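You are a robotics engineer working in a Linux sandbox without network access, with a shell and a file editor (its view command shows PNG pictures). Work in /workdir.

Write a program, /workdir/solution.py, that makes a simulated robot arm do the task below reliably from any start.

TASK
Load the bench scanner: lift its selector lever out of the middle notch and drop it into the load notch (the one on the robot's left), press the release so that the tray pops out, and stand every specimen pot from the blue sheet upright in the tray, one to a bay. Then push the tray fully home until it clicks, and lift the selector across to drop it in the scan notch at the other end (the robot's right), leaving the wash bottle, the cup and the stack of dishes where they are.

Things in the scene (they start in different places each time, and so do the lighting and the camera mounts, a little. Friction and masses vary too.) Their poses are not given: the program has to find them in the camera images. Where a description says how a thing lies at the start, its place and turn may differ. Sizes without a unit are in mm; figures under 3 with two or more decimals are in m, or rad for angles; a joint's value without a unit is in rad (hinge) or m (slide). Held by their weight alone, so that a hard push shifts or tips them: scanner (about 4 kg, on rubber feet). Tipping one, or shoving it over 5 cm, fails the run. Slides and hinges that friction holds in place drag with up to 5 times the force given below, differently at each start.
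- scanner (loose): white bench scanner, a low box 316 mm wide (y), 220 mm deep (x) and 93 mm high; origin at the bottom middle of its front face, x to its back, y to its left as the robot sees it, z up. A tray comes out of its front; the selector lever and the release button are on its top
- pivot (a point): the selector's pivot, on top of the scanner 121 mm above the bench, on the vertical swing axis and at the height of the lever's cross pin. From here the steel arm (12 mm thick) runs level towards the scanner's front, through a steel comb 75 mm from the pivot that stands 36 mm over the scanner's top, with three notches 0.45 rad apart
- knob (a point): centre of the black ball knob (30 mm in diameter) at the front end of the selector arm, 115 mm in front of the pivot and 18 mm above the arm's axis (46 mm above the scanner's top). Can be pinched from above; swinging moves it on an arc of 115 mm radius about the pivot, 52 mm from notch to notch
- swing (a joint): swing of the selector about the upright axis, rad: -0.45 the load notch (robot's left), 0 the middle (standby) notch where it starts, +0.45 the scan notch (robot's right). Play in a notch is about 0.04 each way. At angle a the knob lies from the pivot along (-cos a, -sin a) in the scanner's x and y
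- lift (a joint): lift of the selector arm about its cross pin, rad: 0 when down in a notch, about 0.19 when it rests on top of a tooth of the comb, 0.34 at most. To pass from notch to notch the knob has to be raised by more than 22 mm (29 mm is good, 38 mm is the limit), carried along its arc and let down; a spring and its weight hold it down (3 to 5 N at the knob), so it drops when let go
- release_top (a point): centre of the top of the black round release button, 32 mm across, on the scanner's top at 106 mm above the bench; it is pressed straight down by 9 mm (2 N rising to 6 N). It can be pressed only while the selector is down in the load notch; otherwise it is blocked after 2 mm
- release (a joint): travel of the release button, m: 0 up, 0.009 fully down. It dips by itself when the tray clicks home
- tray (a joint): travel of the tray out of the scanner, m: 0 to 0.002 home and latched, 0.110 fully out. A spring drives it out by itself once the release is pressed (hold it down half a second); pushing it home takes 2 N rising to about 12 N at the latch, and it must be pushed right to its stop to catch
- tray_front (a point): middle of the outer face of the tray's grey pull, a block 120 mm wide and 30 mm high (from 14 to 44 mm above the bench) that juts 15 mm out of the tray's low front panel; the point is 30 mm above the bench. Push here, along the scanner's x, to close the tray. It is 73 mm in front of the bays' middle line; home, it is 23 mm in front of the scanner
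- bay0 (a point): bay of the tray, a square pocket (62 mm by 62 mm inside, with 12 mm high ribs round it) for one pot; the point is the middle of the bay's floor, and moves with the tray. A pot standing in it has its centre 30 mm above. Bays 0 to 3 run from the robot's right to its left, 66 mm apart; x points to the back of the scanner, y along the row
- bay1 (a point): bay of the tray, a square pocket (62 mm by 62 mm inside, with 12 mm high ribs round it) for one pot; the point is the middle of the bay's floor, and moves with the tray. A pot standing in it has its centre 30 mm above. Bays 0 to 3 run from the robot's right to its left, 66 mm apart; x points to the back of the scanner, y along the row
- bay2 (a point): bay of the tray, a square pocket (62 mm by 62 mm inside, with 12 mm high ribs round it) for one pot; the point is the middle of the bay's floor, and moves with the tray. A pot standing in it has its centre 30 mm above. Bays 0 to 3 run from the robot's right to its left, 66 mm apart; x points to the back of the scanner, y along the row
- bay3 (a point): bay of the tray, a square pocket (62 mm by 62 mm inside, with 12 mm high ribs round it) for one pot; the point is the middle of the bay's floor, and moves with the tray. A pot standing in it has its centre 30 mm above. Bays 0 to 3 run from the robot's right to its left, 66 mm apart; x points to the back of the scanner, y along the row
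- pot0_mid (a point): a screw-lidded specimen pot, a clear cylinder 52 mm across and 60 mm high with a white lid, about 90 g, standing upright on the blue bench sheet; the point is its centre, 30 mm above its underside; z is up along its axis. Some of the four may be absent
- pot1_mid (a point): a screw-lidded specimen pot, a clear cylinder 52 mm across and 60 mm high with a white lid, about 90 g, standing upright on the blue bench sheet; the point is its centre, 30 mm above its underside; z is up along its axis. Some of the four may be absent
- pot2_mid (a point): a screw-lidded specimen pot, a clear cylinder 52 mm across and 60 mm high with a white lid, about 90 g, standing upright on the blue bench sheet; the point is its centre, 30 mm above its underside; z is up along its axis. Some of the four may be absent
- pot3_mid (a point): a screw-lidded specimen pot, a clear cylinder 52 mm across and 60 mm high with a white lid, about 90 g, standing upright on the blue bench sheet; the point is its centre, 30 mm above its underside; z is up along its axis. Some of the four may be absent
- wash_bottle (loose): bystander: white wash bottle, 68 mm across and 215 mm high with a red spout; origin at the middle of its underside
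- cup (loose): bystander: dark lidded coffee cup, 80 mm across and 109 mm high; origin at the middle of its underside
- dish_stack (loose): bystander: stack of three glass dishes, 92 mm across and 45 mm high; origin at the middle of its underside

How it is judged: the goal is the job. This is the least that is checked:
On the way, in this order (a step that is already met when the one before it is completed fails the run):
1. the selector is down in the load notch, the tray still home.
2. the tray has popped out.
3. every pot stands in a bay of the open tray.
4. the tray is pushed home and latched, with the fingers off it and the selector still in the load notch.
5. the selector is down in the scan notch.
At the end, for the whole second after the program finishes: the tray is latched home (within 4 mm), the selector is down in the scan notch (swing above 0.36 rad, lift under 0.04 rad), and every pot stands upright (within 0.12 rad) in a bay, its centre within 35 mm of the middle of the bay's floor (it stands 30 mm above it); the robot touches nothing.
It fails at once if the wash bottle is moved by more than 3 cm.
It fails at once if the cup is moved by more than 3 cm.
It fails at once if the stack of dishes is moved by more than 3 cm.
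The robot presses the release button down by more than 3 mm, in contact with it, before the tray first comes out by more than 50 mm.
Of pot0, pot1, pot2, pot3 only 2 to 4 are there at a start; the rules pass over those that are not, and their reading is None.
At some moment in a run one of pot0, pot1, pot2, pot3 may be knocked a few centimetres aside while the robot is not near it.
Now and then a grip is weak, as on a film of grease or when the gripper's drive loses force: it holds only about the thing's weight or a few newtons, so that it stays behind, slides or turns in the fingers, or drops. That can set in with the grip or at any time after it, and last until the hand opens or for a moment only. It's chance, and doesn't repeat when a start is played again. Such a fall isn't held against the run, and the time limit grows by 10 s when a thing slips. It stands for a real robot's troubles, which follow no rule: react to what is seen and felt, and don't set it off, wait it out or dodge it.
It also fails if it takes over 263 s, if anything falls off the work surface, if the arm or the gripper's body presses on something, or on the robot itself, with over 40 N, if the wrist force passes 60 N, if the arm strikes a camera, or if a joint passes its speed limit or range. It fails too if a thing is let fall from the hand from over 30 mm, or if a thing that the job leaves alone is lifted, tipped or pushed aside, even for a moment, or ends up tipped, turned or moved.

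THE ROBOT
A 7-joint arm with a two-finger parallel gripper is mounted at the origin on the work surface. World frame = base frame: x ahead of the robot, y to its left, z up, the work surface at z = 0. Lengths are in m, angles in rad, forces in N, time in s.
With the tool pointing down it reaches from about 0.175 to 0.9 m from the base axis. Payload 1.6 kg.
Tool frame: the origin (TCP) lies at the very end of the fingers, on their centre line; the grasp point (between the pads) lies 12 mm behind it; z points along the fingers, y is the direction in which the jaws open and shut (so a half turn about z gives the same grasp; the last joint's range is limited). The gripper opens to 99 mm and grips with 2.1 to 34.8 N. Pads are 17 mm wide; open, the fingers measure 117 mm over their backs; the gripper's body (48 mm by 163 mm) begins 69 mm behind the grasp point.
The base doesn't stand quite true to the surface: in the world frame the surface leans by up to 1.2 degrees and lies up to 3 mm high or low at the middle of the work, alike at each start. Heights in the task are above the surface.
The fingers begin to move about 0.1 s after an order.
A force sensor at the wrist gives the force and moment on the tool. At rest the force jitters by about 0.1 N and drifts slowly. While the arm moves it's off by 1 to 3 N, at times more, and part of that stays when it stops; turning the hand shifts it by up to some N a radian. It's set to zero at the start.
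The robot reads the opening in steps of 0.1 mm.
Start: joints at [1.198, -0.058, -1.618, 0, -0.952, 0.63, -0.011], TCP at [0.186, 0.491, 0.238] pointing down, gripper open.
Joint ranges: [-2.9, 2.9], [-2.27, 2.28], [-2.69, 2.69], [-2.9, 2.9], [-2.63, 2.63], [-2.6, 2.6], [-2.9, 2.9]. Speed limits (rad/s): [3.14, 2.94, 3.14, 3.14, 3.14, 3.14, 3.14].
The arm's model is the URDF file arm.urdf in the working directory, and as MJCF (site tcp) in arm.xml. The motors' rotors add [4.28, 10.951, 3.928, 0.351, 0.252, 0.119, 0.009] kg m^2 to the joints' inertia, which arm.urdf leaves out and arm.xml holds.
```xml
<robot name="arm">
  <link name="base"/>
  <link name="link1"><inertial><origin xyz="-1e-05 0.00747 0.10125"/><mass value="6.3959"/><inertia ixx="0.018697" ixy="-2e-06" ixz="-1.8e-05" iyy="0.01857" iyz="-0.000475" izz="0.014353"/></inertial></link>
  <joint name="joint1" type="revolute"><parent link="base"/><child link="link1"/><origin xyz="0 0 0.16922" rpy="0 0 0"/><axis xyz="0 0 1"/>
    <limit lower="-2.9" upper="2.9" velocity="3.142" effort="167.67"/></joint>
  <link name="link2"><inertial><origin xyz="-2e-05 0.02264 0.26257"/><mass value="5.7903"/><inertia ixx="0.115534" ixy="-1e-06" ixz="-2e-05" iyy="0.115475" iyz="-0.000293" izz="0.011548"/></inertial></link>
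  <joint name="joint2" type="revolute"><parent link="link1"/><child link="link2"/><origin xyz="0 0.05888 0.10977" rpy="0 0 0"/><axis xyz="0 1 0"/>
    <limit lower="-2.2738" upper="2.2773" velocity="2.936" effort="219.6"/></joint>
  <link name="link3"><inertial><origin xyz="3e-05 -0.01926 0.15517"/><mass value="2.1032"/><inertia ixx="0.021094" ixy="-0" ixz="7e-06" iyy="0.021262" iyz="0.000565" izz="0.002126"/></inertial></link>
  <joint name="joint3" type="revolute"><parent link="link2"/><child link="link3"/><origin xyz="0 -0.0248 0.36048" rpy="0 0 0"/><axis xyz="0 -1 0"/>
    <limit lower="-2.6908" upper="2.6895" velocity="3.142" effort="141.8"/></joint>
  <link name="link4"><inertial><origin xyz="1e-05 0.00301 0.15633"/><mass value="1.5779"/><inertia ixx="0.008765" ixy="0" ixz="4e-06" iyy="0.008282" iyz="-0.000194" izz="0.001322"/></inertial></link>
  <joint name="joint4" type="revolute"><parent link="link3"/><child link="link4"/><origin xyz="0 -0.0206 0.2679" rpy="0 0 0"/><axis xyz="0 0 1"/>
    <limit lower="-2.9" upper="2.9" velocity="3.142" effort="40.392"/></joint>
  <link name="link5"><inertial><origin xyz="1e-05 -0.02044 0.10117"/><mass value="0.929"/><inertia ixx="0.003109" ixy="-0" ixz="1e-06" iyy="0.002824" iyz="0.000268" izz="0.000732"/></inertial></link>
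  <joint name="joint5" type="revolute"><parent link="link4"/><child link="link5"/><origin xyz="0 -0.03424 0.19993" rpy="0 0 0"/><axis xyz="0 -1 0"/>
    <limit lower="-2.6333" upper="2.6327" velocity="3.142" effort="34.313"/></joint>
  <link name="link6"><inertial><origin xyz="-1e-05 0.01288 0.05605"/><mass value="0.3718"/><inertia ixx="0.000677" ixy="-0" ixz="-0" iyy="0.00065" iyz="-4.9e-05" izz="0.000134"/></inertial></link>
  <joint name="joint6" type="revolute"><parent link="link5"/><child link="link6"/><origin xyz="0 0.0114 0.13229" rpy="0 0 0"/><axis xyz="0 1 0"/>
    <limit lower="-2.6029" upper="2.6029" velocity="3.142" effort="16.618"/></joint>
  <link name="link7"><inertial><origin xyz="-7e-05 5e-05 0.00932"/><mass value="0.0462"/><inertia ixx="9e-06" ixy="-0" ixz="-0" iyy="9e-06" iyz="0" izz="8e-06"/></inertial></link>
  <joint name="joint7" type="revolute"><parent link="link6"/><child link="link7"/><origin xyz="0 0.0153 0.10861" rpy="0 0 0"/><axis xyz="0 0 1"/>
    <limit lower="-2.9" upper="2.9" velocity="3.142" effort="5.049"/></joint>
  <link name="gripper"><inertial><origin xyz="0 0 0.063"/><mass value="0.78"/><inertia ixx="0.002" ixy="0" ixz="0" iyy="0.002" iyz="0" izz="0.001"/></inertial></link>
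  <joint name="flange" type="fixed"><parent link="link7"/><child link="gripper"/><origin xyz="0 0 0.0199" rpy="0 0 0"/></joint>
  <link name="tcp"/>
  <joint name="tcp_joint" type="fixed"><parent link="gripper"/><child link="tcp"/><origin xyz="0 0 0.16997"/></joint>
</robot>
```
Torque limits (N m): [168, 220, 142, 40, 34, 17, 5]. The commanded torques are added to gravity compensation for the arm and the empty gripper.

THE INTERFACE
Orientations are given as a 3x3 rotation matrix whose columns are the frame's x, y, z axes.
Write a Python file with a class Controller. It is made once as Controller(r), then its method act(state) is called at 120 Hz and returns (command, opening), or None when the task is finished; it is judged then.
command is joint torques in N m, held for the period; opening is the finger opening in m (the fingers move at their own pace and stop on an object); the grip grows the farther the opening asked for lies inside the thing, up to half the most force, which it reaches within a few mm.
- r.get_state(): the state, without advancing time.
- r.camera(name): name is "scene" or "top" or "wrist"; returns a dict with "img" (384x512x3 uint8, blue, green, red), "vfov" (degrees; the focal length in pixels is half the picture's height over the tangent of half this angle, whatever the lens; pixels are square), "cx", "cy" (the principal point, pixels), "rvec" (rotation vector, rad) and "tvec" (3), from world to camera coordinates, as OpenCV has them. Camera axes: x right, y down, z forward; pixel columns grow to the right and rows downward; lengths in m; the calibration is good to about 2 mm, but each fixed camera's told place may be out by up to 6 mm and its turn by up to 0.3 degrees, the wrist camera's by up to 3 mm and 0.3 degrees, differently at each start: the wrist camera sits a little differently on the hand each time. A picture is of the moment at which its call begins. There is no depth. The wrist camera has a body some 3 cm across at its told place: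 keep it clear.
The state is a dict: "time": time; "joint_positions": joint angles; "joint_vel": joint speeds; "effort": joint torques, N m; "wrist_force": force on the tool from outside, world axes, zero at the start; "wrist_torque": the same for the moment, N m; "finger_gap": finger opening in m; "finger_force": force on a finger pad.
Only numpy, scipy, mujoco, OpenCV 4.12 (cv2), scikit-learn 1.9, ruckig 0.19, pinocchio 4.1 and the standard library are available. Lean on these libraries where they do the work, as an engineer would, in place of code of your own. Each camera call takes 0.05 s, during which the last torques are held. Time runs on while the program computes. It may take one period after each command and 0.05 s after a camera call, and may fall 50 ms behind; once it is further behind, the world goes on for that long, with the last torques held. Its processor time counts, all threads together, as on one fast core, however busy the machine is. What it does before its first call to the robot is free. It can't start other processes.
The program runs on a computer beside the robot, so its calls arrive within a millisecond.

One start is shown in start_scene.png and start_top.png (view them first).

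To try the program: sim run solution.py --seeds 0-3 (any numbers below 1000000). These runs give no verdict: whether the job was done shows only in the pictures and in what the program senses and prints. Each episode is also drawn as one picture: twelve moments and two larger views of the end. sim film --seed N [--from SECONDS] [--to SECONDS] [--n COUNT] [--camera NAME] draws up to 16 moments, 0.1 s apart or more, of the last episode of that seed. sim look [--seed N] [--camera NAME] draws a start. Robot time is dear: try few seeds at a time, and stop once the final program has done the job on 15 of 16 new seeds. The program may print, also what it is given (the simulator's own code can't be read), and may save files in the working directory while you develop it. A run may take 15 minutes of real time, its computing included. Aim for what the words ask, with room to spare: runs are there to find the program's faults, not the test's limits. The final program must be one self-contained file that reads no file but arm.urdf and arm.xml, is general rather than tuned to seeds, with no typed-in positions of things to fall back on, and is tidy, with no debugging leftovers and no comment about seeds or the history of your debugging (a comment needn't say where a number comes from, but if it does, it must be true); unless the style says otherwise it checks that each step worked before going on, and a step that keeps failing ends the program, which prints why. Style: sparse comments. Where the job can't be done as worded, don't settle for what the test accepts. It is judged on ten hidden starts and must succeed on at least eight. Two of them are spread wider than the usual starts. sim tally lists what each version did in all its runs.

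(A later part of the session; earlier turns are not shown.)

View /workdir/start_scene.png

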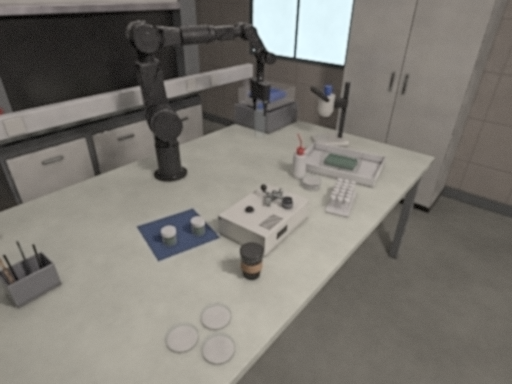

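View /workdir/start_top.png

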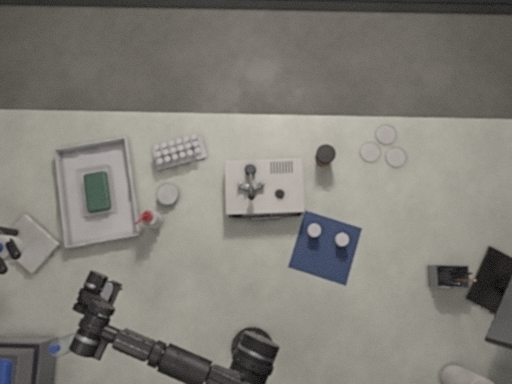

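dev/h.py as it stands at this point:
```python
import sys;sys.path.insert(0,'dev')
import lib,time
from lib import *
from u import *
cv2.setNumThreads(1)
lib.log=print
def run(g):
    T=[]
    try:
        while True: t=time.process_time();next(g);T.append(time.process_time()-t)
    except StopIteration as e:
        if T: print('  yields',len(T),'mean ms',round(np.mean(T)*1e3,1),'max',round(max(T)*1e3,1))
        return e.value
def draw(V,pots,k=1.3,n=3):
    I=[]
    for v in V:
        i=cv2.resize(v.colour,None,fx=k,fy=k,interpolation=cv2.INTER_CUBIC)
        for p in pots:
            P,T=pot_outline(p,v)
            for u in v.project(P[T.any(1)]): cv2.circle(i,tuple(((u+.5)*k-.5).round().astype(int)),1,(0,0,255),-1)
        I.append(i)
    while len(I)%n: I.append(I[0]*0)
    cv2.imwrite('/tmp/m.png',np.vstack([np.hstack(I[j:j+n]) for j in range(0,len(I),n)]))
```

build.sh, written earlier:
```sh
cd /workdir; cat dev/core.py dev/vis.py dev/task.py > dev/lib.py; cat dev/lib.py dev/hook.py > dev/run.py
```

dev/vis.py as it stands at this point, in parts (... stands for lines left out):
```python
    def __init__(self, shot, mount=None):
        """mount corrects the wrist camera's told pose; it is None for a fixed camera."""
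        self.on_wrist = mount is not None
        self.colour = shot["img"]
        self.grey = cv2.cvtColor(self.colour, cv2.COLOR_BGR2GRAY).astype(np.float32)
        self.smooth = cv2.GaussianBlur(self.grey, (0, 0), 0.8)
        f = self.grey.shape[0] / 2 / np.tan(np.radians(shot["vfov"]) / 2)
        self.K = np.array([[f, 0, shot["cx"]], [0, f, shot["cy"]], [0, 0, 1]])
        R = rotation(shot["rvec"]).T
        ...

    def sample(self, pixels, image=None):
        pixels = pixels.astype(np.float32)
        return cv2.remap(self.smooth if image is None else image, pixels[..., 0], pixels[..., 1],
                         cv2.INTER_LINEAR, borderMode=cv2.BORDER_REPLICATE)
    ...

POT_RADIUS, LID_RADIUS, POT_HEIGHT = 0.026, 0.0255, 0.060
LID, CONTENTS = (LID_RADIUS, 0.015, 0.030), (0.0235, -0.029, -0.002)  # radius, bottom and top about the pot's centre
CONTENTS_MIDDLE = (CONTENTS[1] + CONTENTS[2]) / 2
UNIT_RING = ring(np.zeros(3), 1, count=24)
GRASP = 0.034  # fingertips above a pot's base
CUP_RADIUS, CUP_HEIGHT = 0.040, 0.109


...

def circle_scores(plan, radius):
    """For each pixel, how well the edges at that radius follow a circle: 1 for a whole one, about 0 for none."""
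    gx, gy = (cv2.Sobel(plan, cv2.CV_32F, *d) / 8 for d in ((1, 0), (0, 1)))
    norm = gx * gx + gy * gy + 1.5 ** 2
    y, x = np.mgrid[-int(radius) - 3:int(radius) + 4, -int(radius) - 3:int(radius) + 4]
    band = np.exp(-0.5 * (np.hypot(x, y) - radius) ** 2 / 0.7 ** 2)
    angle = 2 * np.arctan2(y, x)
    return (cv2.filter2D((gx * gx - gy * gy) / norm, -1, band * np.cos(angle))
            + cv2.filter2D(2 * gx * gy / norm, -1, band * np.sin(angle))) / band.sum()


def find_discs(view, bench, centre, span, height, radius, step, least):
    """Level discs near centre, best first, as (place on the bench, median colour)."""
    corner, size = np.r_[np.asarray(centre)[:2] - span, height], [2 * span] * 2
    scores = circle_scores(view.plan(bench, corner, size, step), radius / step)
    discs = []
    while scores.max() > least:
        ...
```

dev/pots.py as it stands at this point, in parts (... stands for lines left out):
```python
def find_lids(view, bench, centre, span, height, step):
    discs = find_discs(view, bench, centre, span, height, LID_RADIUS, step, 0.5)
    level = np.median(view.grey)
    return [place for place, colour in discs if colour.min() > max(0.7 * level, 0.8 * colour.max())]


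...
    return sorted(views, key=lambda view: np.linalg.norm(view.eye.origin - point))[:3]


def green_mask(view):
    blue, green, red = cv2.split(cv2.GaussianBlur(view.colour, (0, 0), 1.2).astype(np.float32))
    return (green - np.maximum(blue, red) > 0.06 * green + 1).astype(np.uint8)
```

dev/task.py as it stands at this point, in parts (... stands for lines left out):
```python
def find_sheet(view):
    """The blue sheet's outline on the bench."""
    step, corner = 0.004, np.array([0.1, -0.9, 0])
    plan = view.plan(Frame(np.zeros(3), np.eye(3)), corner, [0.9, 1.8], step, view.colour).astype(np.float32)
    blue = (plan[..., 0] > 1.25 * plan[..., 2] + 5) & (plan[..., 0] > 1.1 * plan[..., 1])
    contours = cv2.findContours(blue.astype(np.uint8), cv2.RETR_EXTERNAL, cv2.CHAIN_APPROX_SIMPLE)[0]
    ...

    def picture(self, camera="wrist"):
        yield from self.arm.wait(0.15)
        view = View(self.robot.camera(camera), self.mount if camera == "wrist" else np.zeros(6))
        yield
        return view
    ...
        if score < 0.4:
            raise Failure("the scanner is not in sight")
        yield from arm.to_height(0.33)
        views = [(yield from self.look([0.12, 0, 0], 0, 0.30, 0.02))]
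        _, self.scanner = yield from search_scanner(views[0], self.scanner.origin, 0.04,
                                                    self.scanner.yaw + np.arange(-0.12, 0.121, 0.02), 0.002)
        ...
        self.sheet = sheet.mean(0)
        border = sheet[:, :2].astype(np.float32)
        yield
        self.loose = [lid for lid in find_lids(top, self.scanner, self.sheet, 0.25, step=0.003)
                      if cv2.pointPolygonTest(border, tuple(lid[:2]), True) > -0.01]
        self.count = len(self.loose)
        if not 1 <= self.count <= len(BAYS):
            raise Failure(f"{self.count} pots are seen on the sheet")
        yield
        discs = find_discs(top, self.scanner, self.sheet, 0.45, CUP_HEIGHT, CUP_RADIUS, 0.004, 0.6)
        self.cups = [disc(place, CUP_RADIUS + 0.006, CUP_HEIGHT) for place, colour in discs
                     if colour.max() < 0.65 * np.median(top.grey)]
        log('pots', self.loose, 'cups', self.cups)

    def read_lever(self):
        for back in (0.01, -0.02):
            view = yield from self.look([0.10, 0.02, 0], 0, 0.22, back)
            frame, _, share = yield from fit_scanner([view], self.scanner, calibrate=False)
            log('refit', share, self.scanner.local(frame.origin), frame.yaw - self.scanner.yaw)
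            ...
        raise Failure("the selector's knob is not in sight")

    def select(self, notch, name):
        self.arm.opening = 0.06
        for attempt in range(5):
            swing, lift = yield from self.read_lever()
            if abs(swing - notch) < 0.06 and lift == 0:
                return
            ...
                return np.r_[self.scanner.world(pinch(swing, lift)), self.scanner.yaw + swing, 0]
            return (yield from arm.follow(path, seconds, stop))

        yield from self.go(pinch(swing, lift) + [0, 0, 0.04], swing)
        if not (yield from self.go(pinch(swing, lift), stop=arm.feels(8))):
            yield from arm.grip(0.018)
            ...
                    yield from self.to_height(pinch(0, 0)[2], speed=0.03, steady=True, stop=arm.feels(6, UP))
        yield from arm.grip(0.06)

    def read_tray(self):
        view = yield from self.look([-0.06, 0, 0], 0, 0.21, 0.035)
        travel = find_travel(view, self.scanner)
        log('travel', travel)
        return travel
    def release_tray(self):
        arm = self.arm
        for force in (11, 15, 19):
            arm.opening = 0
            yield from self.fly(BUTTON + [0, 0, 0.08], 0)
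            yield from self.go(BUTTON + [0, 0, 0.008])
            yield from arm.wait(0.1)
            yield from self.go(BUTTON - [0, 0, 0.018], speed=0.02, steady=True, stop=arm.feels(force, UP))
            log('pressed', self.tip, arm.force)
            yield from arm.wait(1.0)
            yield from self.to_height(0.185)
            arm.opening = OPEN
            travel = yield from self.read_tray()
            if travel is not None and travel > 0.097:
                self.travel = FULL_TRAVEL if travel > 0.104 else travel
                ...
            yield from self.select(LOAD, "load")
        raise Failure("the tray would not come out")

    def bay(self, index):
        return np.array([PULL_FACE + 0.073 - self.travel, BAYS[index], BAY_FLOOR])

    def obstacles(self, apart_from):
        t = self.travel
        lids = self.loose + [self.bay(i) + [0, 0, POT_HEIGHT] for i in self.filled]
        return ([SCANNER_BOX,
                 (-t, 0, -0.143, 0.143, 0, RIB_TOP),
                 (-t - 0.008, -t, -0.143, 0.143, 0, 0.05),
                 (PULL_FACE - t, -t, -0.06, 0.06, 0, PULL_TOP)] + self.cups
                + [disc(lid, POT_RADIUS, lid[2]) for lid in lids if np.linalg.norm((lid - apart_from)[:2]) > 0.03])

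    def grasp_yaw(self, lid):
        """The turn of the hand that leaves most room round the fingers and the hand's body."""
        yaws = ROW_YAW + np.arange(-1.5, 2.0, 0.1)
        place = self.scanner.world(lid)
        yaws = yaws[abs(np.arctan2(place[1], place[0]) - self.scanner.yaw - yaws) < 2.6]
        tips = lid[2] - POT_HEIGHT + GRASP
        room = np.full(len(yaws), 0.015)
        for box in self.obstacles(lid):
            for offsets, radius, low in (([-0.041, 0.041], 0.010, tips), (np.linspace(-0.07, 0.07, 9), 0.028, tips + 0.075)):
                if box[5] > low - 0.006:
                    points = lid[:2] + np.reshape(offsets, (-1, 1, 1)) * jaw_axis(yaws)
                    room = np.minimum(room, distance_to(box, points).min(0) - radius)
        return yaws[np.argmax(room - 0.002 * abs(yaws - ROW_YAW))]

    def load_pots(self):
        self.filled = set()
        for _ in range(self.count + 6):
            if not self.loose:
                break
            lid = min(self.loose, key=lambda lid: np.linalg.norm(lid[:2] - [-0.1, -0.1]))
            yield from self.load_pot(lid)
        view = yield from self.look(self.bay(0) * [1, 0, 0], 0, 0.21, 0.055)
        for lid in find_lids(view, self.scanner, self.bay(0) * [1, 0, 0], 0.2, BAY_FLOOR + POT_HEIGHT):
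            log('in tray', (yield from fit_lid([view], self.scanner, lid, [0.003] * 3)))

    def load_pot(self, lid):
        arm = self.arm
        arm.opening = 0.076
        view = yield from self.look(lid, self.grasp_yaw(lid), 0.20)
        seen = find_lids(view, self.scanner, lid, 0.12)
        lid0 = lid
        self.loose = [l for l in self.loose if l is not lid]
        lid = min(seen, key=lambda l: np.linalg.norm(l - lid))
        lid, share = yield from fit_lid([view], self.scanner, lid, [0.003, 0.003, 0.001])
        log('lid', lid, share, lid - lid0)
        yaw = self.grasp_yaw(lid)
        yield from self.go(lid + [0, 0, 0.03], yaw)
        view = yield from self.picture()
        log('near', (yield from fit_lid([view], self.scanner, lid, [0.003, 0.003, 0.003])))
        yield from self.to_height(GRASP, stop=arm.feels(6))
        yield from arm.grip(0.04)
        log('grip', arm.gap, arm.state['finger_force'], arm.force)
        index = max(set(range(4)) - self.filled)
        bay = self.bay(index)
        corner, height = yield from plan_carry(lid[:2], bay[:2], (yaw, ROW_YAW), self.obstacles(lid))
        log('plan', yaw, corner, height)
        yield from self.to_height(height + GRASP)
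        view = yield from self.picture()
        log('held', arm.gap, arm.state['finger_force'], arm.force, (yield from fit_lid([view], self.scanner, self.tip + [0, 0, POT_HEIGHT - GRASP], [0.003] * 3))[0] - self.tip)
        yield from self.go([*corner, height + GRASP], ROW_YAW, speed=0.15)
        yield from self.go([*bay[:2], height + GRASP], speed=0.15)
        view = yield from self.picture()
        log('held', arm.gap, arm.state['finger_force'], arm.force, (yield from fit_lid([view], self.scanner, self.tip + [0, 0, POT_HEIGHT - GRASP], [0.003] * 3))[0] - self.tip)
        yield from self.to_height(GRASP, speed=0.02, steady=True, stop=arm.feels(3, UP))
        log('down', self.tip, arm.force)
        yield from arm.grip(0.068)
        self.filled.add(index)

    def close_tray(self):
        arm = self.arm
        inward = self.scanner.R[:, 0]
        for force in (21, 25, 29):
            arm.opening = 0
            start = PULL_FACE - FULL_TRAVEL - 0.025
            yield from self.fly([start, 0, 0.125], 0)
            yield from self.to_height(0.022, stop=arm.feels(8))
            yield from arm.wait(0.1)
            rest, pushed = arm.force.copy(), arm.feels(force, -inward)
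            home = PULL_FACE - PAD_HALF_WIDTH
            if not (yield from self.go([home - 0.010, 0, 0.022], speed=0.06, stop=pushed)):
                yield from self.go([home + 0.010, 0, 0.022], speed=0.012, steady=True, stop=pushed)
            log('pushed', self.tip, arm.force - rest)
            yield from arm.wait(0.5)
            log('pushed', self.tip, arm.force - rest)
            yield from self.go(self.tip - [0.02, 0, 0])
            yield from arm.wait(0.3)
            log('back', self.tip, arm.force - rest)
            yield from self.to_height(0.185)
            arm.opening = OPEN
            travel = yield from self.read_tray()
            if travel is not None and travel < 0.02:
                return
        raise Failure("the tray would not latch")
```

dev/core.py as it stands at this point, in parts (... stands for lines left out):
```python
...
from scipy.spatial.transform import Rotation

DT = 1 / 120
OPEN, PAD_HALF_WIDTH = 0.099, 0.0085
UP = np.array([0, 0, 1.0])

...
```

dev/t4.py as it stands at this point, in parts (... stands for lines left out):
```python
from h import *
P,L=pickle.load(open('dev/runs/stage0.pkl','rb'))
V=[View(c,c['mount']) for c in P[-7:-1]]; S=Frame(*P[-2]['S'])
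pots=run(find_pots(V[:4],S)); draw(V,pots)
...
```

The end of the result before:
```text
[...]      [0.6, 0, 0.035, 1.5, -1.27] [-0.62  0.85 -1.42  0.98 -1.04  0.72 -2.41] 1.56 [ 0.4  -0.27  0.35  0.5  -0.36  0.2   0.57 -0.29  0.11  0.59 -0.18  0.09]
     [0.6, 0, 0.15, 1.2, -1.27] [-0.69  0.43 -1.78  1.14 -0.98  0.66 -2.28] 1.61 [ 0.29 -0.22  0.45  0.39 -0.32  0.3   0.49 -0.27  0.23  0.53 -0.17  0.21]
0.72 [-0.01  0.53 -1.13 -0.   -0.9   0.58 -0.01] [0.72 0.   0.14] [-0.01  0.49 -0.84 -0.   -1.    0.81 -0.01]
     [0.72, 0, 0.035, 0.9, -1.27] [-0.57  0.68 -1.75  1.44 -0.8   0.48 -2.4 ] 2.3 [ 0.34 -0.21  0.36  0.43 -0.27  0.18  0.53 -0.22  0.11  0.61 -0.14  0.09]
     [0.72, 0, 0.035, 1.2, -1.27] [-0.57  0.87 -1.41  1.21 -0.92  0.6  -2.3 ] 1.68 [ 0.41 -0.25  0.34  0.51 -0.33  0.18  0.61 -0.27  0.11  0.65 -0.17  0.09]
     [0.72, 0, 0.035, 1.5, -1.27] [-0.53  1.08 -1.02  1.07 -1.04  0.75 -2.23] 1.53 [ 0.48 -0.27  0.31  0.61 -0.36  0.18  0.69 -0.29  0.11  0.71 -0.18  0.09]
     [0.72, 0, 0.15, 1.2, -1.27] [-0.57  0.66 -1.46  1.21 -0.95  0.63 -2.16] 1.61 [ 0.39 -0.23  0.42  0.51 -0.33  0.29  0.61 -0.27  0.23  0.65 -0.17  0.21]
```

```bash
cd /workdir && python - <<'E'
s=open('dev/vis.py').read()
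s=s.replace('''    gx, gy = (cv2.Sobel(plan, cv2.CV_32F, *d) / 8 for d in ((1, 0), (0, 1)))
    norm = gx * gx + gy * gy + 1.5 ** 2
''','''    gx, gy = (cv2.Sobel(plan, cv2.CV_32F, *d, scale=1 / 8) for d in ((1, 0), (0, 1)))
    xx, yy, xy = (cv2.transform(g, np.ones((1, 3)) / 3) for g in (gx * gx, gy * gy, gx * gy))
    norm = xx + yy + 1.5 ** 2
''').replace("(gx * gx - gy * gy) / norm","(xx - yy) / norm").replace("2 * gx * gy / norm","2 * xy / norm")
s=s.replace("circle_scores(view.plan(bench, corner, size, step), radius / step)","circle_scores(view.plan(bench, corner, size, step, view.colour), radius / step)")
s=s.replace('''self.colour = shot["img"]
        self.grey = cv2.cvtColor(self.colour, cv2.COLOR_BGR2GRAY).astype(np.float32)
        self.smooth = cv2.GaussianBlur(self.grey, (0, 0), 0.8)
''','''self.colour = cv2.GaussianBlur(shot["img"].astype(np.float32), (0, 0), 0.8)
        self.grey = cv2.cvtColor(self.colour, cv2.COLOR_BGR2GRAY)
''').replace("self.smooth","self.grey")
s=s.replace("ROW_YAW =","PANEL_TOP = 0.034\nROW_YAW =")
open('dev/vis.py','w').write(s)

s=open('dev/pots.py').read()
a=s.index("def green_mask")
s=s[:a]+'''def find_standing(view, views, bench, known):
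    """Pots not yet known whose lids show in this view, fitted in the views that show them."""
    eye = bench.local(view.eye.origin)
    pots = []
    for lid in find_lids(view, bench, eye - [0.06, 0, 0], 0.26, POT_HEIGHT + BAY_FLOOR / 2, 0.002):
        yield
        height = POT_HEIGHT + BAY_FLOOR * (distance_to(TRAY_BOX, lid) < 0.005)
        lid = eye + (lid - eye) * (height - eye[2]) / (lid[2] - eye[2])
        pot = Frame(bench.world(lid - UP * POT_HEIGHT / 2), bench.R)
        if is_new(pot.origin, known + pots) and (seen := showing(views, pot.origin)):
            pot, share = yield from fit_pot(seen, pot, [0.003] * 3 + [0.1] * 2, [4, 3, 2, 2])
            log('  standing', bench.local(pot.origin), pot.R[:, 2] @ bench.R, share, len(seen))
            if share > 0.53:
                pots.append(pot)
    return pots


def greenness(view, known):
    """How much greener than the rest of the picture each contents-sized patch is, leaving out the known pots."""
    blue, green, red = cv2.split(view.colour)
    excess = (green - np.maximum(red, (blue + red) / 2)) / (green + 20)
    excess = (excess - np.median(excess[blue < 1.2 * red][::7])).clip(0, 0.15) * (blue < 1.05 * green)
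    ends = np.vstack([(POT_RADIUS + 0.002) * UNIT_RING[0] + z * UP for z in (-0.032, 0.032)])
    for pot in known:
        cv2.fillConvexPoly(excess, cv2.convexHull(view.project(pot.world(ends)).round().astype(np.int32)), 0)
    return cv2.GaussianBlur(excess, (0, 0), 8)


def fit_fallen(views, contents):
    """The pose of a pot whose contents are near this point, from many guesses at its axis."""
    guesses = []
    for tilt in (0.3, 0.6, 0.95, 1.3, 1.6):
        for azimuth in np.arange(0, 2 * np.pi, np.pi / 12):
            R = Rotation.from_euler("ZY", [azimuth, tilt]).as_matrix()
            pot = Frame(contents - R[:, 2] * (CONTENTS[1] + CONTENTS[2]) / 2, R)
            score = 0
            for view in views:
                points, tangents = pot_outline(pot, view)
                lid = view.sample(view.project(pot.world(0.02 * UNIT_RING[0] + 0.023 * UP))[None])
                found = view.edges(points, tangents, 2, False)[1].any(1)
                score += found.sum() / tangents.any(1).sum() + np.log((lid.mean() + 1) / (lid.std() + 12))
            guesses.append((score, pot))
            if len(guesses) % 3 == 0:
                yield
    fits = []
    for _, pot in sorted(guesses, key=lambda guess: -guess[0])[:6]:
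        fits.append((yield from fit_pot(views, pot, [0.005] * 3 + [0.2] * 2, [6, 4, 3, 2])))
    return max(fits, key=lambda fit: fit[1])


def find_fallen(views, bench, known, missing):
    """Leaning or lying pots, tried at the greenest patches."""
    maps, patches = {}, []
    for view in views:
        maps[view] = green = greenness(view, known)
        for row, column in np.argwhere((green >= cv2.dilate(green, np.ones((31, 31)))) & (green > 0.015)):
            patches.append((green[row, column], view, (column, row)))
        yield
    pots, tried = [], []
    for _, view, pixel in sorted(patches, key=lambda patch: -patch[0]):
        ray = view.ray(pixel)
        line = view.eye.origin + np.outer(np.arange(0.024, 0.05, 0.002) - bench.local(view.eye.origin)[2], ray / ray[2])
        seen = showing(views, line[6])
        if len(seen) < 2 or not is_new(line[6], known + pots + tried):
            continue
        contents = line[np.argmax(sum(other.sample(other.project(line)[None], maps[other])[0] for other in seen))]
        pot, share = yield from fit_fallen(seen, contents)
        log('  fallen', _, bench.local(contents), bench.local(pot.origin), pot.R[:, 2] @ bench.R, share, len(seen))
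        tried.append(Frame(contents, bench.R))
        if share > 0.47 and is_new(pot.origin, known + pots):
            pots.append(pot)
        if len(pots) == missing or len(tried) == missing + 3:
            break
    return pots


def is_new(point, pots):
    return all(np.linalg.norm(point - pot.origin) > 0.036 for pot in pots)


class SlideGauge:
    """Reads how far a held pot has slid down between the fingers, from where its lid lies in a wrist picture."""

    def __init__(self, view, pot):
        self.slides, self.inner, self.outer = [], [], []
        towards = unit((view.eye.origin - pot.origin) * [1, 1, 0])
        out = ring(np.zeros(3), 1, count=48)[0]
        rims = [(out[abs(out @ towards) > 0.45], LID[2]), (out[out @ towards > 0.7], LID[1])]
        lid = np.vstack([LID_RADIUS * side + z * UP for side, z in rims])
        out = np.vstack([side for side, _ in rims])
        for slide in np.arange(-0.004, 0.0241, 0.001):
            for shift in np.arange(-0.004, 0.0041, 0.0005):
                self.slides.append((slide, shift))
        self.slides = np.array(self.slides)
        points = pot.origin + lid - self.slides[:, :1, None] * UP + self.slides[:, 1:, None] * towards
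        self.inner, self.outer = view.project(points - 0.0007 * out), view.project(points + 0.0007 * out)
        self.zero = 0
        self.zero = self.read(view)

    def read(self, view):
        steps = abs(view.sample(self.inner) - view.sample(self.outer))
        return self.slides[(steps / (steps + 8)).mean(1).argmax(), 0] - self.zero


'''
s=s.replace('''        self.slides, self.inner, self.outer = [], [], []
''','').replace('''        for slide in np.arange(-0.004, 0.0241, 0.001):
            for shift in np.arange(-0.004, 0.0041, 0.0005):
                self.slides.append((slide, shift))
        self.slides = np.array(self.slides)
        points = pot.origin + lid - self.slides[:, :1, None] * UP + self.slides[:, 1:, None] * towards
''','''        self.slides, shifts = np.mgrid[-0.004:0.0241:0.001, -0.004:0.0041:0.0005].reshape(2, -1)
        points = pot.origin + lid - self.slides[:, None, None] * UP + shifts[:, None, None] * towards
''').replace(".argmax(), 0] - self.zero",".argmax()] - self.zero")
open('dev/pots.py','w').write(s)
s=open('dev/vis.py').read().replace("CONTENTS_MIDDLE = (CONTENTS[1] + CONTENTS[2]) / 2\n",""); open('dev/vis.py','w').write(s)

s=open('dev/task.py').read()
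s=s.replace("step, view.colour).astype(np.float32)","step, view.colour)")
s=s.replace("""View(self.robot.camera(camera), self.mount if camera == "wrist" else np.zeros(6))""","""View(self.robot.camera(camera), self.mount if camera == "wrist" else None)""")
s=s.replace('''        self.loose = [lid for lid in find_lids(top, self.scanner, self.sheet, 0.25, step=0.003)
                      if cv2.pointPolygonTest(border, tuple(lid[:2]), True) > -0.01]
        self.count = len(self.loose)
''','''        lids = find_lids(top, self.scanner, self.sheet, 0.25, POT_HEIGHT, 0.003, 0.7)
        self.count = sum(cv2.pointPolygonTest(border, tuple(lid[:2]), True) > -0.01 for lid in lids)
''').replace("log('pots', self.loose,","log('pots', self.count, self.sheet, len(lids),")
s=s.replace("self.look([0.12, 0, 0], 0, 0.30, 0.02)","self.look([0.12, 0, 0], 0, 0.29, 0.03)")
s=s.replace('''        for back in (0.01, -0.02):
            view = yield from self.look([0.10, 0.02, 0], 0, 0.22, back)''','''        self.arm.opening = OPEN
        for place in ([0.12, 0.03, 0], [0.10, 0.07, 0]):
            view = yield from self.look(place, 0, 0.23)''')
s=s.replace("        self.arm.opening = 0.06\n        for attempt","        for attempt")
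s=s.replace("        yield from self.go(pinch(swing, lift) + [0, 0, 0.04], swing)","        arm.opening = 0.06\n        yield from self.go(pinch(swing, lift) + [0, 0, 0.04], swing)")
a=s.index("    def bay(self")
s=s[:a]+'''    def bay(self, index):
        return np.array([PULL_FACE + 0.073 - self.travel, BAYS[index], BAY_FLOOR])

    def lean(self, pot):
        return np.arccos(np.clip(pot.R[:, 2] @ self.scanner.R[:, 2], -1, 1))

    def is_standing(self, pot):
        return self.lean(pot) < 0.25 and self.scanner.local(pot.origin)[2] < POT_HEIGHT / 2 + 0.006

    def is_seated(self, pot):
        lid = self.scanner.local(pot.world(UP * POT_HEIGHT / 2))
        return self.lean(pot) < 0.16 and any(
            (abs(lid - self.bay(i) - UP * POT_HEIGHT) < [0.009, 0.009, 0.004]).all() for i in range(len(BAYS)))

    def obstacles(self, pots):
        t = self.travel
        boxes = [SCANNER_BOX, (-t, *TRAY_BOX[1:]), (-t - 0.008, -t, *TRAY_BOX[2:5], PANEL_TOP),
                 (PULL_FACE - t, -t, -0.06, 0.06, 0, PULL_TOP), *self.cups]
        for pot in pots:
            centre, extra = self.scanner.local(pot.origin), 0.01 * (self.lean(pot) > 0.25)
            boxes.append(disc(centre, POT_RADIUS + extra, centre[2] + POT_HEIGHT / 2 + extra / 2))
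        return boxes

    def free_bays(self, pots):
        boxes = self.obstacles(pots)[len(self.obstacles([])):]
        return [i for i in range(len(BAYS)) if all(distance_to(box, self.bay(i)) > POT_RADIUS + 0.002 for box in boxes)]

    def outward(self, place):
        """The yaw that points from the robot's base to the place."""
        x, y, _ = self.scanner.world([*place[:2], 0])
        return np.arctan2(y, x) - self.scanner.yaw

    def census(self, thorough):
        """Find every pot: look over the tray, then the sheet, then round about, until none is missing."""
        x, y = self.sheet[:2]
        tours = ([(-0.05, 0.06), (-0.09, -0.07), (x - 0.05, y + 0.05), (x + 0.01, y - 0.03), (x + 0.07, y + 0.02)],
                 [(x + 0.12, y - 0.08), (x - 0.02, y - 0.16), (x - 0.13, y - 0.08), (x - 0.15, y + 0.06),
                  (-0.22, -0.12), (-0.27, -0.02), (-0.18, 0.08)])
        self.arm.opening = OPEN
        views, pots, read = [], [], 0
        for tour in tours:
            for place in tour:
                if np.linalg.norm(self.scanner.world([*place, 0])) < 0.3:
                    continue
                views.append((yield from self.look(place, 0, 0.26)))
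                while len(views) > 1 and read < len(views):
                    pots += yield from find_standing(views[read], views, self.scanner, pots)
                    read += 1
                if len(pots) >= self.count and not thorough:
                    return pots
            if len(pots) < self.count:
                pots += yield from find_fallen(views, self.scanner, pots, self.count - len(pots))
            if len(pots) >= self.count:
                break
        return pots

    def load_pots(self):
        misses = 0
        for turn in range(self.count + 8):
            pots = yield from self.census(thorough=turn == 0)
            self.count = max(self.count, min(len(pots), len(BAYS)))
            loose = [pot for pot in pots if not self.is_seated(pot)]
            standing = [pot for pot in loose if self.is_standing(pot)]
            log('census', len(pots), len(loose), len(standing))
            if standing and self.free_bays(pots):
                pot = min(standing, key=lambda pot: np.linalg.norm(self.scanner.local(pot.origin) - self.bay(0)))
                yield from self.load_pot(pot, [other for other in pots if other is not pot])
            elif fallen := [pot for pot in loose if pot not in standing]:
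                print("A pot is leaning or has fallen; standing it up.")
                yield from self.stand_up(fallen[0], [other for other in pots if other is not fallen[0]])
            elif len(pots) >= self.count and not loose:
                return
            elif (misses := misses + 1) == 2:
                raise Failure(f"only {len(pots) - len(loose)} of {self.count} pots are in bays and no other is in sight")
        raise Failure("the pots would not all go into bays")

    def grasp_yaw(self, centre, boxes):
        """The turn of the hand that leaves most room round the fingers and the hand's body."""
        yaws = ROW_YAW + np.arange(-1.5, 2.0, 0.1)
        yaws = yaws[abs(self.outward(centre) - yaws) < 2.6]
        tips = centre[2] - POT_HEIGHT / 2 + GRASP
        room = np.full(len(yaws), 0.015)
        for box in boxes:
            for offsets, radius, low in (([-0.041, 0.041], 0.01, tips), (np.linspace(-0.07, 0.07, 9), 0.028, tips + 0.075)):
                if box[5] > low - 0.006:
                    points = centre[:2] + np.reshape(offsets, (-1, 1, 1)) * jaw_axis(yaws)
                    room = np.minimum(room, distance_to(box, points).min(0) - radius)
        return yaws[np.argmax(room - 0.002 * abs(yaws - ROW_YAW))]

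    def empty_handed(self):
        return self.arm.gap < 2 * POT_RADIUS - 0.005

    def load_pot(self, pot, others):
        arm, boxes = self.arm, self.obstacles(others)
        centre = np.r_[self.scanner.local(pot.origin)[:2], POT_HEIGHT / 2]
        yaw = self.grasp_yaw(centre, boxes)
        arm.opening = 0.076
        yield from self.fly(centre + 0.06 * UP, yaw)
        view = yield from self.picture()
        pot = Frame(self.scanner.world(centre), self.scanner.R)
        pot, share = yield from fit_pot([view], pot, [0.003, 0.003, 0.0002, 0.002, 0.002], [7, 4, 3, 2])
        log('near', self.scanner.local(pot.origin), self.scanner.local(pot.origin) - centre, share)
        if share < 0.4:
            print("A pot is not where it was; looking again.")
            return
        start = self.scanner.local(pot.origin)[:2]
        yield from self.go([*start, POT_HEIGHT + 0.01])
        if (yield from self.go([*start, GRASP], speed=0.04, stop=arm.feels(6))):
            print("The fingers met something beside a pot; looking again.")
            return
        yield from arm.grip(0.04)
        log('grip', arm.gap, arm.state['finger_force'])
        gauge = SlideGauge((yield from self.picture()), pot)

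        free = self.free_bays(others)
        goal = self.bay(max([i for i in free if i < self.count], default=free[0]))
        corner, height = yield from plan_carry(start, goal[:2], (yaw, ROW_YAW), boxes)
        log('plan', yaw, corner, height, gauge.zero)
        for place, turn in ((start, yaw), (corner, ROW_YAW), (goal[:2], ROW_YAW)):
            if not (yield from self.carry([*place, height + GRASP], turn, gauge)):
                print("A pot slipped in the fingers.")
                if self.empty_handed():
                    return
                goal = self.nearest_rest(boxes, free)
                log('rest', self.tip, goal)
                yield from self.go([*goal[:2], self.tip[2]], speed=0.025, stop=arm.feels(7))
                break
        yield from self.set_down(goal[2], gauge)

    def carry(self, place, yaw, gauge):
        """Move the held pot, watching it. Returns False if it slipped or caught on something."""
        arm, due = self.arm, 0

        def slid():
            nonlocal due
            if arm.time < due:
                return False
            due = arm.time + 0.22
            slide = gauge.read(View(self.robot.camera("wrist"), self.mount))
            SL.append(round(slide * 1000))
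            return slide > SLIDE_LIMIT

        for _ in range(4):
            caught = arm.feels(8)
            SL = []
            stopped = yield from self.go(place, yaw, speed=0.08, stop=lambda: self.empty_handed() or caught() or slid())
            log('carry', stopped, SL, arm.gap, arm.state['finger_force'])
            if not stopped:
                return True
            if self.empty_handed() or caught() or gauge.read((yield from self.picture())) > SLIDE_LIMIT:
                break
        return False

    def nearest_rest(self, boxes, free):
        """The closest place where a held pot can stand: a free bay, or clear bench."""
        here = self.tip * [1, 1, 0]
        grid = here + np.mgrid[-0.15:0.151:0.005, -0.15:0.151:0.005, 0:1].reshape(3, -1).T
        clear = np.all([distance_to(box, grid) > POT_RADIUS + 0.004 for box in boxes], axis=0)
        places = np.vstack([grid[clear], *map(self.bay, free)])
        return places[np.argmin(np.linalg.norm((places - here)[:, :2], axis=1) - places[:, 2])]

    def set_down(self, floor, gauge):
        """Lower the pot until it is felt to stand; if it lands on a rib instead, try a little to each side."""
        arm, middle = self.arm, self.tip[:2]
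        for step in ([0, 0.003], [0, -0.003], [0.003, 0], [-0.003, 0], None):
            touched = arm.feels(3, UP)
            yield from self.to_height(floor + GRASP - 0.006, speed=0.02, steady=True, stop=touched)
            early = self.tip[2] - floor - GRASP
            log('down', early)
            if step is None or early < 0.008 or early - gauge.read((yield from self.picture())) < 0.007:
                break
            yield from self.go(self.tip + 0.004 * UP)
            yield from self.go([*(middle + step), self.tip[2]])
        yield from arm.grip(0.068)

    def clear_site(self, boxes, slant):
        """A place on or near the sheet with room for a pot and for a hand lying almost flat beside it."""
        def merit(place):
            yaw = self.outward(place) + slant
            hand = place[:2] - np.outer(np.linspace(0.08, 0.36, 8), [np.cos(yaw), np.sin(yaw)])
            room = min(min(distance_to(box, place) - 0.06, distance_to(box, hand).min() - 0.09) for box in boxes)
            return 20 * min(room, 0.015) - np.linalg.norm((place - self.sheet)[:2])

        merits = []
        for offset in np.mgrid[-0.24:0.121:0.03, -0.12:0.121:0.03, 0:1].reshape(3, -1).T:
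            place = self.sheet * [1, 1, 0] + offset
            if 0.42 < np.linalg.norm(self.scanner.world(place)) < 0.7:
                merits.append((merit(place), place))
                if len(merits) % 8 == 0:
                    yield
        return max(merits, key=lambda item: item[0])[1]

    def stand_up(self, pot, others):
        """Take a leaning or lying pot, turn it upright about the jaws' axis and stand it on the bench."""
        arm, boxes = self.arm, self.obstacles(others)
        centre = self.scanner.local(pot.origin)
        views = []
        for offset in ([0.02, 0.05, 0], [-0.01, -0.05, 0]):
            views.append((yield from self.look(centre + offset, 0, 0.19)))
        pot, share = yield from fit_pot(views, pot, [0.004] * 3 + [0.15] * 2, [7, 5, 3, 2])
        centre, axis = self.scanner.local(pot.origin), pot.R[:, 2] @ self.scanner.R
        log('close look', centre, axis, share)
        if share < 0.35 or self.is_seated(pot):
            return
        if self.lean(pot) < 0.6:
            yaw = self.grasp_yaw(centre, boxes)
        else:
            turn = np.arctan2(axis[1], axis[0]) - self.outward(centre)
            yaw = self.outward(centre) + np.clip((turn + np.pi) % (2 * np.pi) - np.pi, -2.7, 2.7)
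        ahead = np.array([np.cos(yaw), np.sin(yaw), 0])
        lean = np.arctan2(axis @ ahead if self.lean(pot) < 0.6 else np.hypot(*axis[:2]), axis[2])
        tilt = np.clip(lean, -0.25, 0.25)
        back = np.sin(tilt) * ahead + np.cos(tilt) * UP
        tips = centre + (0.003 + 0.012 * np.cos(lean - tilt)) * axis - 0.011 * back

        arm.opening = 0.08
        yield from self.fly(tips + 0.11 * back, yaw)
        yield from self.go(tips + 0.05 * back, tilt=tilt)
        yield from self.go(tips, speed=0.04, stop=arm.feels(7))
        yield from arm.grip(0.04)
        log('taken', self.tip - tips, arm.gap, yaw, lean)
        yield from self.to_height(0.15, speed=0.08)
        if not self.empty_handed():
            slant = 1.1
            site = yield from self.clear_site(boxes, slant)
            yield from self.go([*site[:2], 0.15], self.outward(site) + slant, speed=0.12)
            yield from self.to_height(0.09, tilt=max(tilt - lean, -1.27))
            yield from self.to_height(0.06, stop=arm.feels(7, UP))
            yield from arm.wait(0.2)
            yield from self.to_height(0.022, speed=0.02, steady=True, stop=arm.feels(3, UP))
            log('stood', site, self.tip, arm.gap)
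            yield from arm.grip(0.08)
            yield from self.to_height(0.15)
        yield from self.to_height(0.19, tilt=0)

    def close_tray(self):
        arm, inward = self.arm, self.scanner.R[:, 0]
        home, level = PULL_FACE - TIP_HALF_WIDTH, 0.022
        for force in (18, 22, 26):
            yield from self.fly([home - FULL_TRAVEL - 0.014, 0, 0.125], 0)
            yield from arm.grip(0)
            yield from self.to_height(level, speed=0.08, stop=arm.feels(8))
            yield from arm.wait(0.1)
            pushed, resisted = arm.feels(force, -inward), arm.feels(3.5, -inward)
            rest = arm.force.copy()
            if not (yield from self.go([home - 0.008, 0, level], speed=0.04, stop=pushed)):
                yield from self.go([home + 0.022, 0, level], speed=0.012, steady=True, stop=pushed)
            yield from arm.wait(0.4)
            log('pushed', self.tip, (arm.force - rest) @ self.scanner.R)
            yield from self.go([min(self.tip[0], home) - 0.015, 0, level], speed=0.03)
            yield from arm.wait(0.3)
            log('back', self.tip, arm.force - rest)
            latched = self.tip[0] > home - 0.02 and not resisted()
            if not latched:
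                yield from self.go([home - FULL_TRAVEL - 0.014, 0, level], speed=0.04)
            yield from self.to_height(0.185)
            travel = yield from self.read_tray()
            if latched and (travel is None or travel < 0.05):
                return
            print("The tray did not latch.")
            if travel is None or travel < 0.097:
                yield from self.release_tray()
            yield from self.load_pots()
        raise Failure("the tray would not latch")
'''
s=s.replace("    def read_tray(self):\n","    def read_tray(self):\n        self.arm.opening = OPEN\n").replace("            arm.opening = OPEN\n            travel","            travel")
s=s.replace('''            arm.opening = 0
            yield from self.fly(BUTTON + [0, 0, 0.08], 0)
''','''            yield from self.fly(BUTTON + [0, 0, 0.08], 0)
            yield from arm.grip(0)
''')
open('dev/task.py','w').write(s)
s=open('dev/pots.py').read()
s=s.replace("height, step):\n    discs = find_discs(view, bench, centre, span, height, LID_RADIUS, step, 0.5)","height, step, least):\n    discs = find_discs(view, bench, centre, span, height, LID_RADIUS, step, least)").replace("BAY_FLOOR / 2, 0.002)","BAY_FLOOR / 2, 0.002, 0.45)").replace("max(0.7 * level, 0.8 * colour.max())","max(0.6 * level, 0.75 * colour.max())")
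open('dev/pots.py','w').write(s)
s=open('dev/core.py').read().replace("OPEN, PAD_HALF_WIDTH = 0.099, 0.0085","OPEN, TIP_HALF_WIDTH = 0.099, 0.007"); open('dev/core.py','w').write(s)
s=open('dev/vis.py').read().replace("CUP_RADIUS,","SLIDE_LIMIT = 0.0065\nCUP_RADIUS,",1); open('dev/vis.py','w').write(s)
E
sh dev/build.sh; cat > dev/t4.py <<'E'
from h import *
P,L=pickle.load(open('dev/runs/stage0.pkl','rb'))
V=[View(c,c['mount']) for c in P[-7:-1]]; S=Frame(*P[-2]['S'])
pots=[]
for v in V: pots+=run(find_standing(v,V,S,pots))
pots+=run(find_fallen(V,S,pots,4))
E
python dev/t4.py; sim run dev/run.py --seeds 2-4
```

```text
  standing [-0.0619  0.1035  0.0419] [ 0.0523 -0.0186  0.9985] 0.7950819672131147 3
  standing [-0.0783 -0.0659  0.0428] [-0.0183  0.0035  0.9998] 0.2727272727272727 3
  standing [-0.0526 -0.0147  0.0445] [ 0.0829 -0.0017  0.9966] 0.29914529914529914 3
  standing [-0.0608  0.285   0.0301] [ 0.001  -0.053   0.9986] 0.25 1
  standing [-0.0527  0.0494  0.0415] [-0.0022  0.0381  0.9993] 0.3211009174311927 3
  yields 85 mean ms 3.2 max 20.2
  standing [-0.0664 -0.1023  0.0437] [-0.0556 -0.0349  0.9978] 0.4260869565217391 3
  standing [-0.0585  0.015   0.0406] [ 0.0116 -0.007   0.9999] 0.25892857142857145 3
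  yields 35 mean ms 3.4 max 13.2
  standing [-0.0565  0.0026  0.0393] [-0.0216  0.0258  0.9994] 0.27522935779816515 3
  standing [-0.0559 -0.0531  0.0429] [ 0.0447 -0.0007  0.999 ] 0.2621359223300971 3
  standing [-0.0793 -0.2933  0.0314] [0.0473 0.0974 0.9941] 0.24503311258278146 3
  yields 51 mean ms 3.4 max 12.5
  standing [-0.0574  0.0024  0.0421] [-0.0184 -0.0077  0.9998] 0.24770642201834864 3
  standing [-0.0605 -0.0997  0.0421] [0.0442 0.0217 0.9988] 0.46534653465346537 3
  yields 35 mean ms 3.6 max 13.1
  standing [-0.0878 -0.0604  0.041 ] [0.0153 0.096  0.9953] 0.38738738738738737 3
  yields 18 mean ms 3.8 max 13.2
  fallen 0.10894656 [-0.0778 -0.3081  0.0262] [-0.0932 -0.2951  0.0286] [-0.8341  0.5514 -0.0157] 0.8153846153846154 2
  fallen 0.1054352 [-0.069  -0.1049  0.048 ] [-0.0765 -0.0882  0.0475] [-0.2996  0.9183  0.2587] 0.5560747663551402 3
  fallen 0.099562675 [-0.0522  0.0532  0.0481] [-0.0685  0.058   0.0436] [-0.9634 -0.0249  0.2667] 0.4129353233830846 3
  fallen 0.021881983 [-0.1224  0.0384  0.0277] [-0.1349  0.0351  0.0331] [-0.9673 -0.0633  0.2456] 0.24 3
  fallen 0.020462183 [-0.1216 -0.0192  0.0279] [-0.1345 -0.0175  0.0343] [-0.9722  0.0555  0.2274] 0.205607476635514 3
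  yields 686 mean ms 3.1 max 6.6
seed 2: ran (98.94 s)
  peaks (forces smoothed over 0.04 s; joint_speed as a share of its limit): {'wrist_N': 20.26, 'joint_speed': 0.6}
  printed:
    6.5 scanner 0.8163 0.8013 [ 0.4875  0.0281 -0.0009] -0.2302 [ 0.0029 -0.0006  1.    ] [-0.0007 -0.0014 -0.     -0.0004 -0.0008 -0.0003]
    6.5 pots 3 [ 0.081  -0.3282  0.0012] 3 cups [[0.343, 0.343, -0.2382, -0.2382, 0.046, 0.109]]
    8.8 refit 0.6385 [ 0.0001 -0.0003  0.    ] 0.0007
    9.0 lever [-0.0126 -0.0114]
    10.3 pinch 0.029 17.4001
    12.4 carried False 0.029 [-4.4052  1.677  -3.4082]
    15.4 refit 0.6346 [ 0.0002 -0.0002  0.    ] -0.0001
    15.5 lever [-0.4532  0.0087]
    18.4 pressed [ 0.075  -0.06    0.0978] [-2.1531 -2.134  12.6324]
    21.0 travel 0.109
    22.9   standing [-0.0547 -0.0762  0.0422] [0.0614 0.0089 0.9981] 0.3382 2
    23.0   standing [-0.053  -0.0174  0.0444] [ 0.0003 -0.0316  0.9995] 0.3333 2
    23.2   standing [-0.053   0.0953  0.0405] [-0.0218 -0.0264  0.9994] 0.3462 2
    23.3   standing [-0.0528  0.0402  0.0406] [-0.011  -0.0129  0.9999] 0.2133 2
    23.5   standing [-0.0838  0.2178  0.0291] [-0.0265  0.0045  0.9996] 0.4074 1
    23.6   standing [-0.0572  0.0771  0.0404] [-0.0083  0.0028  1.    ] 0.359 2
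    23.7   standing [-0.0569  0.0178  0.0414] [0.0079 0.0335 0.9994] 0.3649 2
    23.9   standing [-0.0594 -0.1013  0.0409] [ 0.0063 -0.0518  0.9986] 0.3068 2
    24.0   standing [-0.0585 -0.0376  0.0419] [-0.0382 -0.0586  0.9975] 0.2286 2
    25.4   standing [ 0.0389 -0.265   0.0303] [ 0.014  -0.0023  0.9999] 1.0417 1
    25.5   standing [-0.0404 -0.1254  0.0435] [-0.0142 -0.0032  0.9999] 0.2886 3
    25.6   standing [-0.0399 -0.0683  0.043 ] [-0.0213  0.0663  0.9976] 0.3095 3
    26.6   standing [ 0.1479 -0.2748  0.0289] [-0.0098 -0.0295  0.9995] 0.75 1
    26.8   standing [ 0.1258 -0.4005  0.0319] [0.014  0.028  0.9995] 1.0 1
    26.9   standing [ 0.129  -0.4492  0.0299] [-0.0309  0.0056  0.9995] 0.3333 1
    27.7 census 3 3 3
    30.2 near [ 0.0394 -0.2652  0.03  ] [ 0.0005 -0.0001  0.    ] 0.75
    31.7 grip 0.0517 17.3958
    32.0 plan -1.5708 [-0.06 -0.16] 0.037 -0.001
    32.5 carry False [0, 0, 1] 0.0517 17.3931
    34.4 carry False [1, 0, 1, 2, 1, 2, 1, 0, 1] 0.0517 17.3923
    36.8 carry False [1, 1, 1, 1, 1, 2, 2, 2, 2, 2, 1] 0.0517 17.3924
    38.0 down 0.0002
    42.1   standing [-0.061   0.032   0.0417] [0.042  0.0435 0.9982] 0.7838 2
    42.2   standing [-0.0544 -0.0768  0.0403] [-0.0229  0.0153  0.9996] 0.3478 2
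    42.4   standing [-0.0515  0.0911  0.0415] [ 0.0167 -0.0654  0.9977] 0.28 2
    42.5   standing [-0.0542 -0.0208  0.0418] [-0.0046  0.0628  0.998 ] 0.3117 2
    42.7   standing [-0.0842  0.2181  0.0298] [-0.0179  0.0205  0.9996] 0.2963 1
    42.8   standing [-0.0586 -0.1025  0.041 ] [ 0.0543 -0.002   0.9985] 0.3176 2
    43.0   standing [-0.0614  0.0822  0.0407] [0.0221 0.014  0.9997] 0.3095 2
    43.1   standing [-0.0573 -0.0348  0.0399] [ 0.0202 -0.0515  0.9985] 0.3143 2
    44.4   standing [-0.0391 -0.1255  0.0428] [-0.0079  0.0005  1.    ] 0.2877 3
    44.6   standing [-0.0422 -0.0676  0.0425] [0.0875 0.0038 0.9962] 0.3459 3
    45.5   standing [ 0.1479 -0.2747  0.0288] [-0.0077 -0.0309  0.9995] 0.75 1
    45.7   standing [ 0.1259 -0.4005  0.0316] [0.0107 0.0252 0.9996] 1.0 1
    45.7 census 3 2 2
    48.2 near [ 0.1477 -0.2761  0.03  ] [-0.0002 -0.0014  0.    ] 0.7045
    49.7 grip 0.0517 17.3959
    50.0 plan -1.5708 [-0.06 -0.18] 0.037 0.0
    50.5 carry False [0, 0, 0] 0.0517 17.3929
    53.3 carry False [0, 0, 1, 0, 0, 0, 0, 1, 1, 2, 2, 1, 1] 0.0517 17.3928
    55.2 carry False [1, 2, 1, 1, 1, 2, 1, 1, 1] 0.0517 17.3927
    56.4 down 0.0005
    60.5   standing [-0.0608  0.0315  0.0419] [0.0386 0.0611 0.9974] 0.7838 2
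    60.6   standing [-0.0639 -0.029   0.042 ] [ 0.0052 -0.0002  1.    ] 0.7945 2
    60.8   standing [-0.0516  0.0912  0.0413] [ 0.019  -0.0664  0.9976] 0.3378 2
    60.9   standing [-0.0547 -0.0759  0.0421] [ 0.0429 -0.0317  0.9986] 0.3333 2
    61.1   standing [-0.0845  0.2181  0.0302] [-0.0499  0.0353  0.9981] 0.3929 1
    61.2   standing [-0.0579  0.0815  0.0418] [0.0298 0.0346 0.999 ] 0.3837 2
    61.4   standing [-0.0592 -0.095   0.041 ] [-0.0342  0.0494  0.9982] 0.3684 2
    62.7   standing [-0.0416 -0.122   0.0427] [ 0.0067 -0.0735  0.9973] 0.2987 3
    63.7   standing [ 0.1259 -0.4004  0.0316] [0.0099 0.0222 0.9997] 1.0 1
    63.7 census 3 1 1
    66.2 near [ 0.1265 -0.4002  0.03  ] [0.0005 0.0002 0.    ] 0.78
    67.7 grip 0.0517 17.3992
    68.0 plan -1.5708 [-0.04 -0.2 ] 0.037 -0.001
    68.5 carry False [0, 0, 0] 0.0517 17.3945
    71.7 carry False [0, 0, 0, 0, 0, 0, 0, 0, 1, 1, 1, 2, 1, 2, 1] 0.0517 17.3947
    73.0 carry False [1, 1, 0, 1, 0, 1] 0.0517 17.3948
    74.3 down 0.0003
    78.3   standing [-0.0609  0.0314  0.0417] [0.0415 0.0614 0.9973] 0.8108 2
    78.5   standing [-0.064 -0.029  0.042] [ 0.006  -0.0006  1.    ] 0.7945 2
    78.6   standing [-0.0597 -0.0988  0.0431] [-0.0106 -0.0027  0.9999] 0.8824 2
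    78.8   standing [-0.0516  0.0912  0.0418] [ 0.017  -0.058   0.9982] 0.3289 2
    78.9   standing [-0.0842  0.2185  0.0296] [-0.0584  0.0169  0.9982] 0.25 1
    79.1   standing [-0.0577  0.0832  0.0426] [ 0.0395 -0.0224  0.999 ] 0.32 2
    79.1 census 3 0 0
    86.5 pushed [-0.0236  0.      0.022 ] [-15.3318   8.7411   6.1598]
    87.5 back [-0.045  0.     0.022] [-0.0354  0.1603 -0.1922]
    89.0 travel 0.002
    90.2 refit 0.6308 [ 0.0002 -0.0001  0.    ] -0.001
    90.4 lever [-0.4528  0.009 ]
    91.9 pinch 0.029 17.4001
    94.6 carried False 0.029 [ 5.3419  1.3494 -7.6518]
    97.5 refit 0.6346 [ 0.0002 -0.0002  0.    ] 0.0001
    97.6 lever [ 0.4477 -0.0324]
    Done at 98 s: 3 pots loaded, tray latched, selector in the scan notch.
    dev/runs/0418028a.pkl
seed 3: ran (37.82 s)
  peaks (forces smoothed over 0.04 s; joint_speed as a share of its limit): {'wrist_N': 32.52, 'joint_speed': 0.54}
  printed:
    6.5 scanner 0.8062 0.8885 [0.5238 0.053  0.0018] -0.0107 [ 0.004  -0.0028  1.    ] [ 0.      0.001   0.     -0.0005  0.0011  0.0005]
    6.5 pots 3 [-0.0341 -0.3741 -0.0009] 3 cups [[0.2319, 0.2319, -0.3241, -0.3241, 0.046, 0.109]]
    8.8 refit 0.7462 [0.0002 0.     0.    ] -0.0007
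    9.0 lever [-0.0334 -0.0156]
    10.3 pinch 0.029 17.4
    12.4 carried False 0.029 [-2.9447 -0.3607 -4.1312]
    15.3 refit 0.7308 [ 0.0002 -0.      0.    ] -0.0004
    15.5 lever [-0.4505  0.0023]
    18.5 pressed [ 0.075 -0.06   0.095] [-0.8992 -2.8474 11.9731]
    21.1 travel 0.095
    22.3 refit 0.7615 [-0.     -0.0001  0.    ] 0.0001
    22.5 lever [-0.4492  0.0028]
    25.5 pressed [ 0.075  -0.06    0.0947] [-1.3085 -3.3753 14.9501]
    28.2 travel 0.095
    29.4 refit 0.7423 [-0.     -0.0001  0.    ] 0.0001
    29.5 lever [-0.4496  0.003 ]
    32.5 pressed [ 0.075  -0.06    0.0942] [-2.316  -2.308  18.9727]
    35.2 travel 0.095
    36.4 refit 0.7346 [-0.     -0.0001  0.    ] -0.0001
    36.5 lever [-0.4496  0.0022]
    Stopped at 37 s: the tray would not come out.
    dev/runs/04163c78.pkl
seed 4: ran (17.95 s)
  peaks (forces smoothed over 0.04 s; joint_speed as a share of its limit): {'wrist_N': 5.68, 'joint_speed': 0.54}
  printed:
    6.8 scanner 0.859 0.6923 [ 0.5713 -0.0184 -0.0014] 0.121 [ 0.0126 -0.004   0.9999] [ 0.      0.0011  0.     -0.0003  0.0005  0.0006]
    6.8 pots 3 [-0.1447 -0.3357  0.0015] 3 cups [[0.1333, 0.1333, -0.2457, -0.2457, 0.046, 0.109]]
    9.1 refit 0.5885 [0.001  0.0006 0.    ] -0.0054
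    9.2 lever [-0.0088  0.0129]
    10.6 pinch 0.029 17.4
    12.7 carried False 0.029 [-4.2975  3.0356 -2.9134]
    15.6 refit 0.5846 [-0.0003 -0.0003  0.    ] 0.0017
    15.8 lever None
    16.5 refit 0.3846 [-0.0001 -0.0003  0.    ] 0.0015
    16.6 lever None
    Stopped at 17 s: the selector's knob is not in sight.
    dev/runs/045bbb1d.pkl
seed 2 drawn, picture: /workdir/pics/film_8_2.png
seed 3 drawn, picture: /workdir/pics/film_8_3.png
seed 4 drawn, picture: /workdir/pics/film_8_4.png
3 run
```

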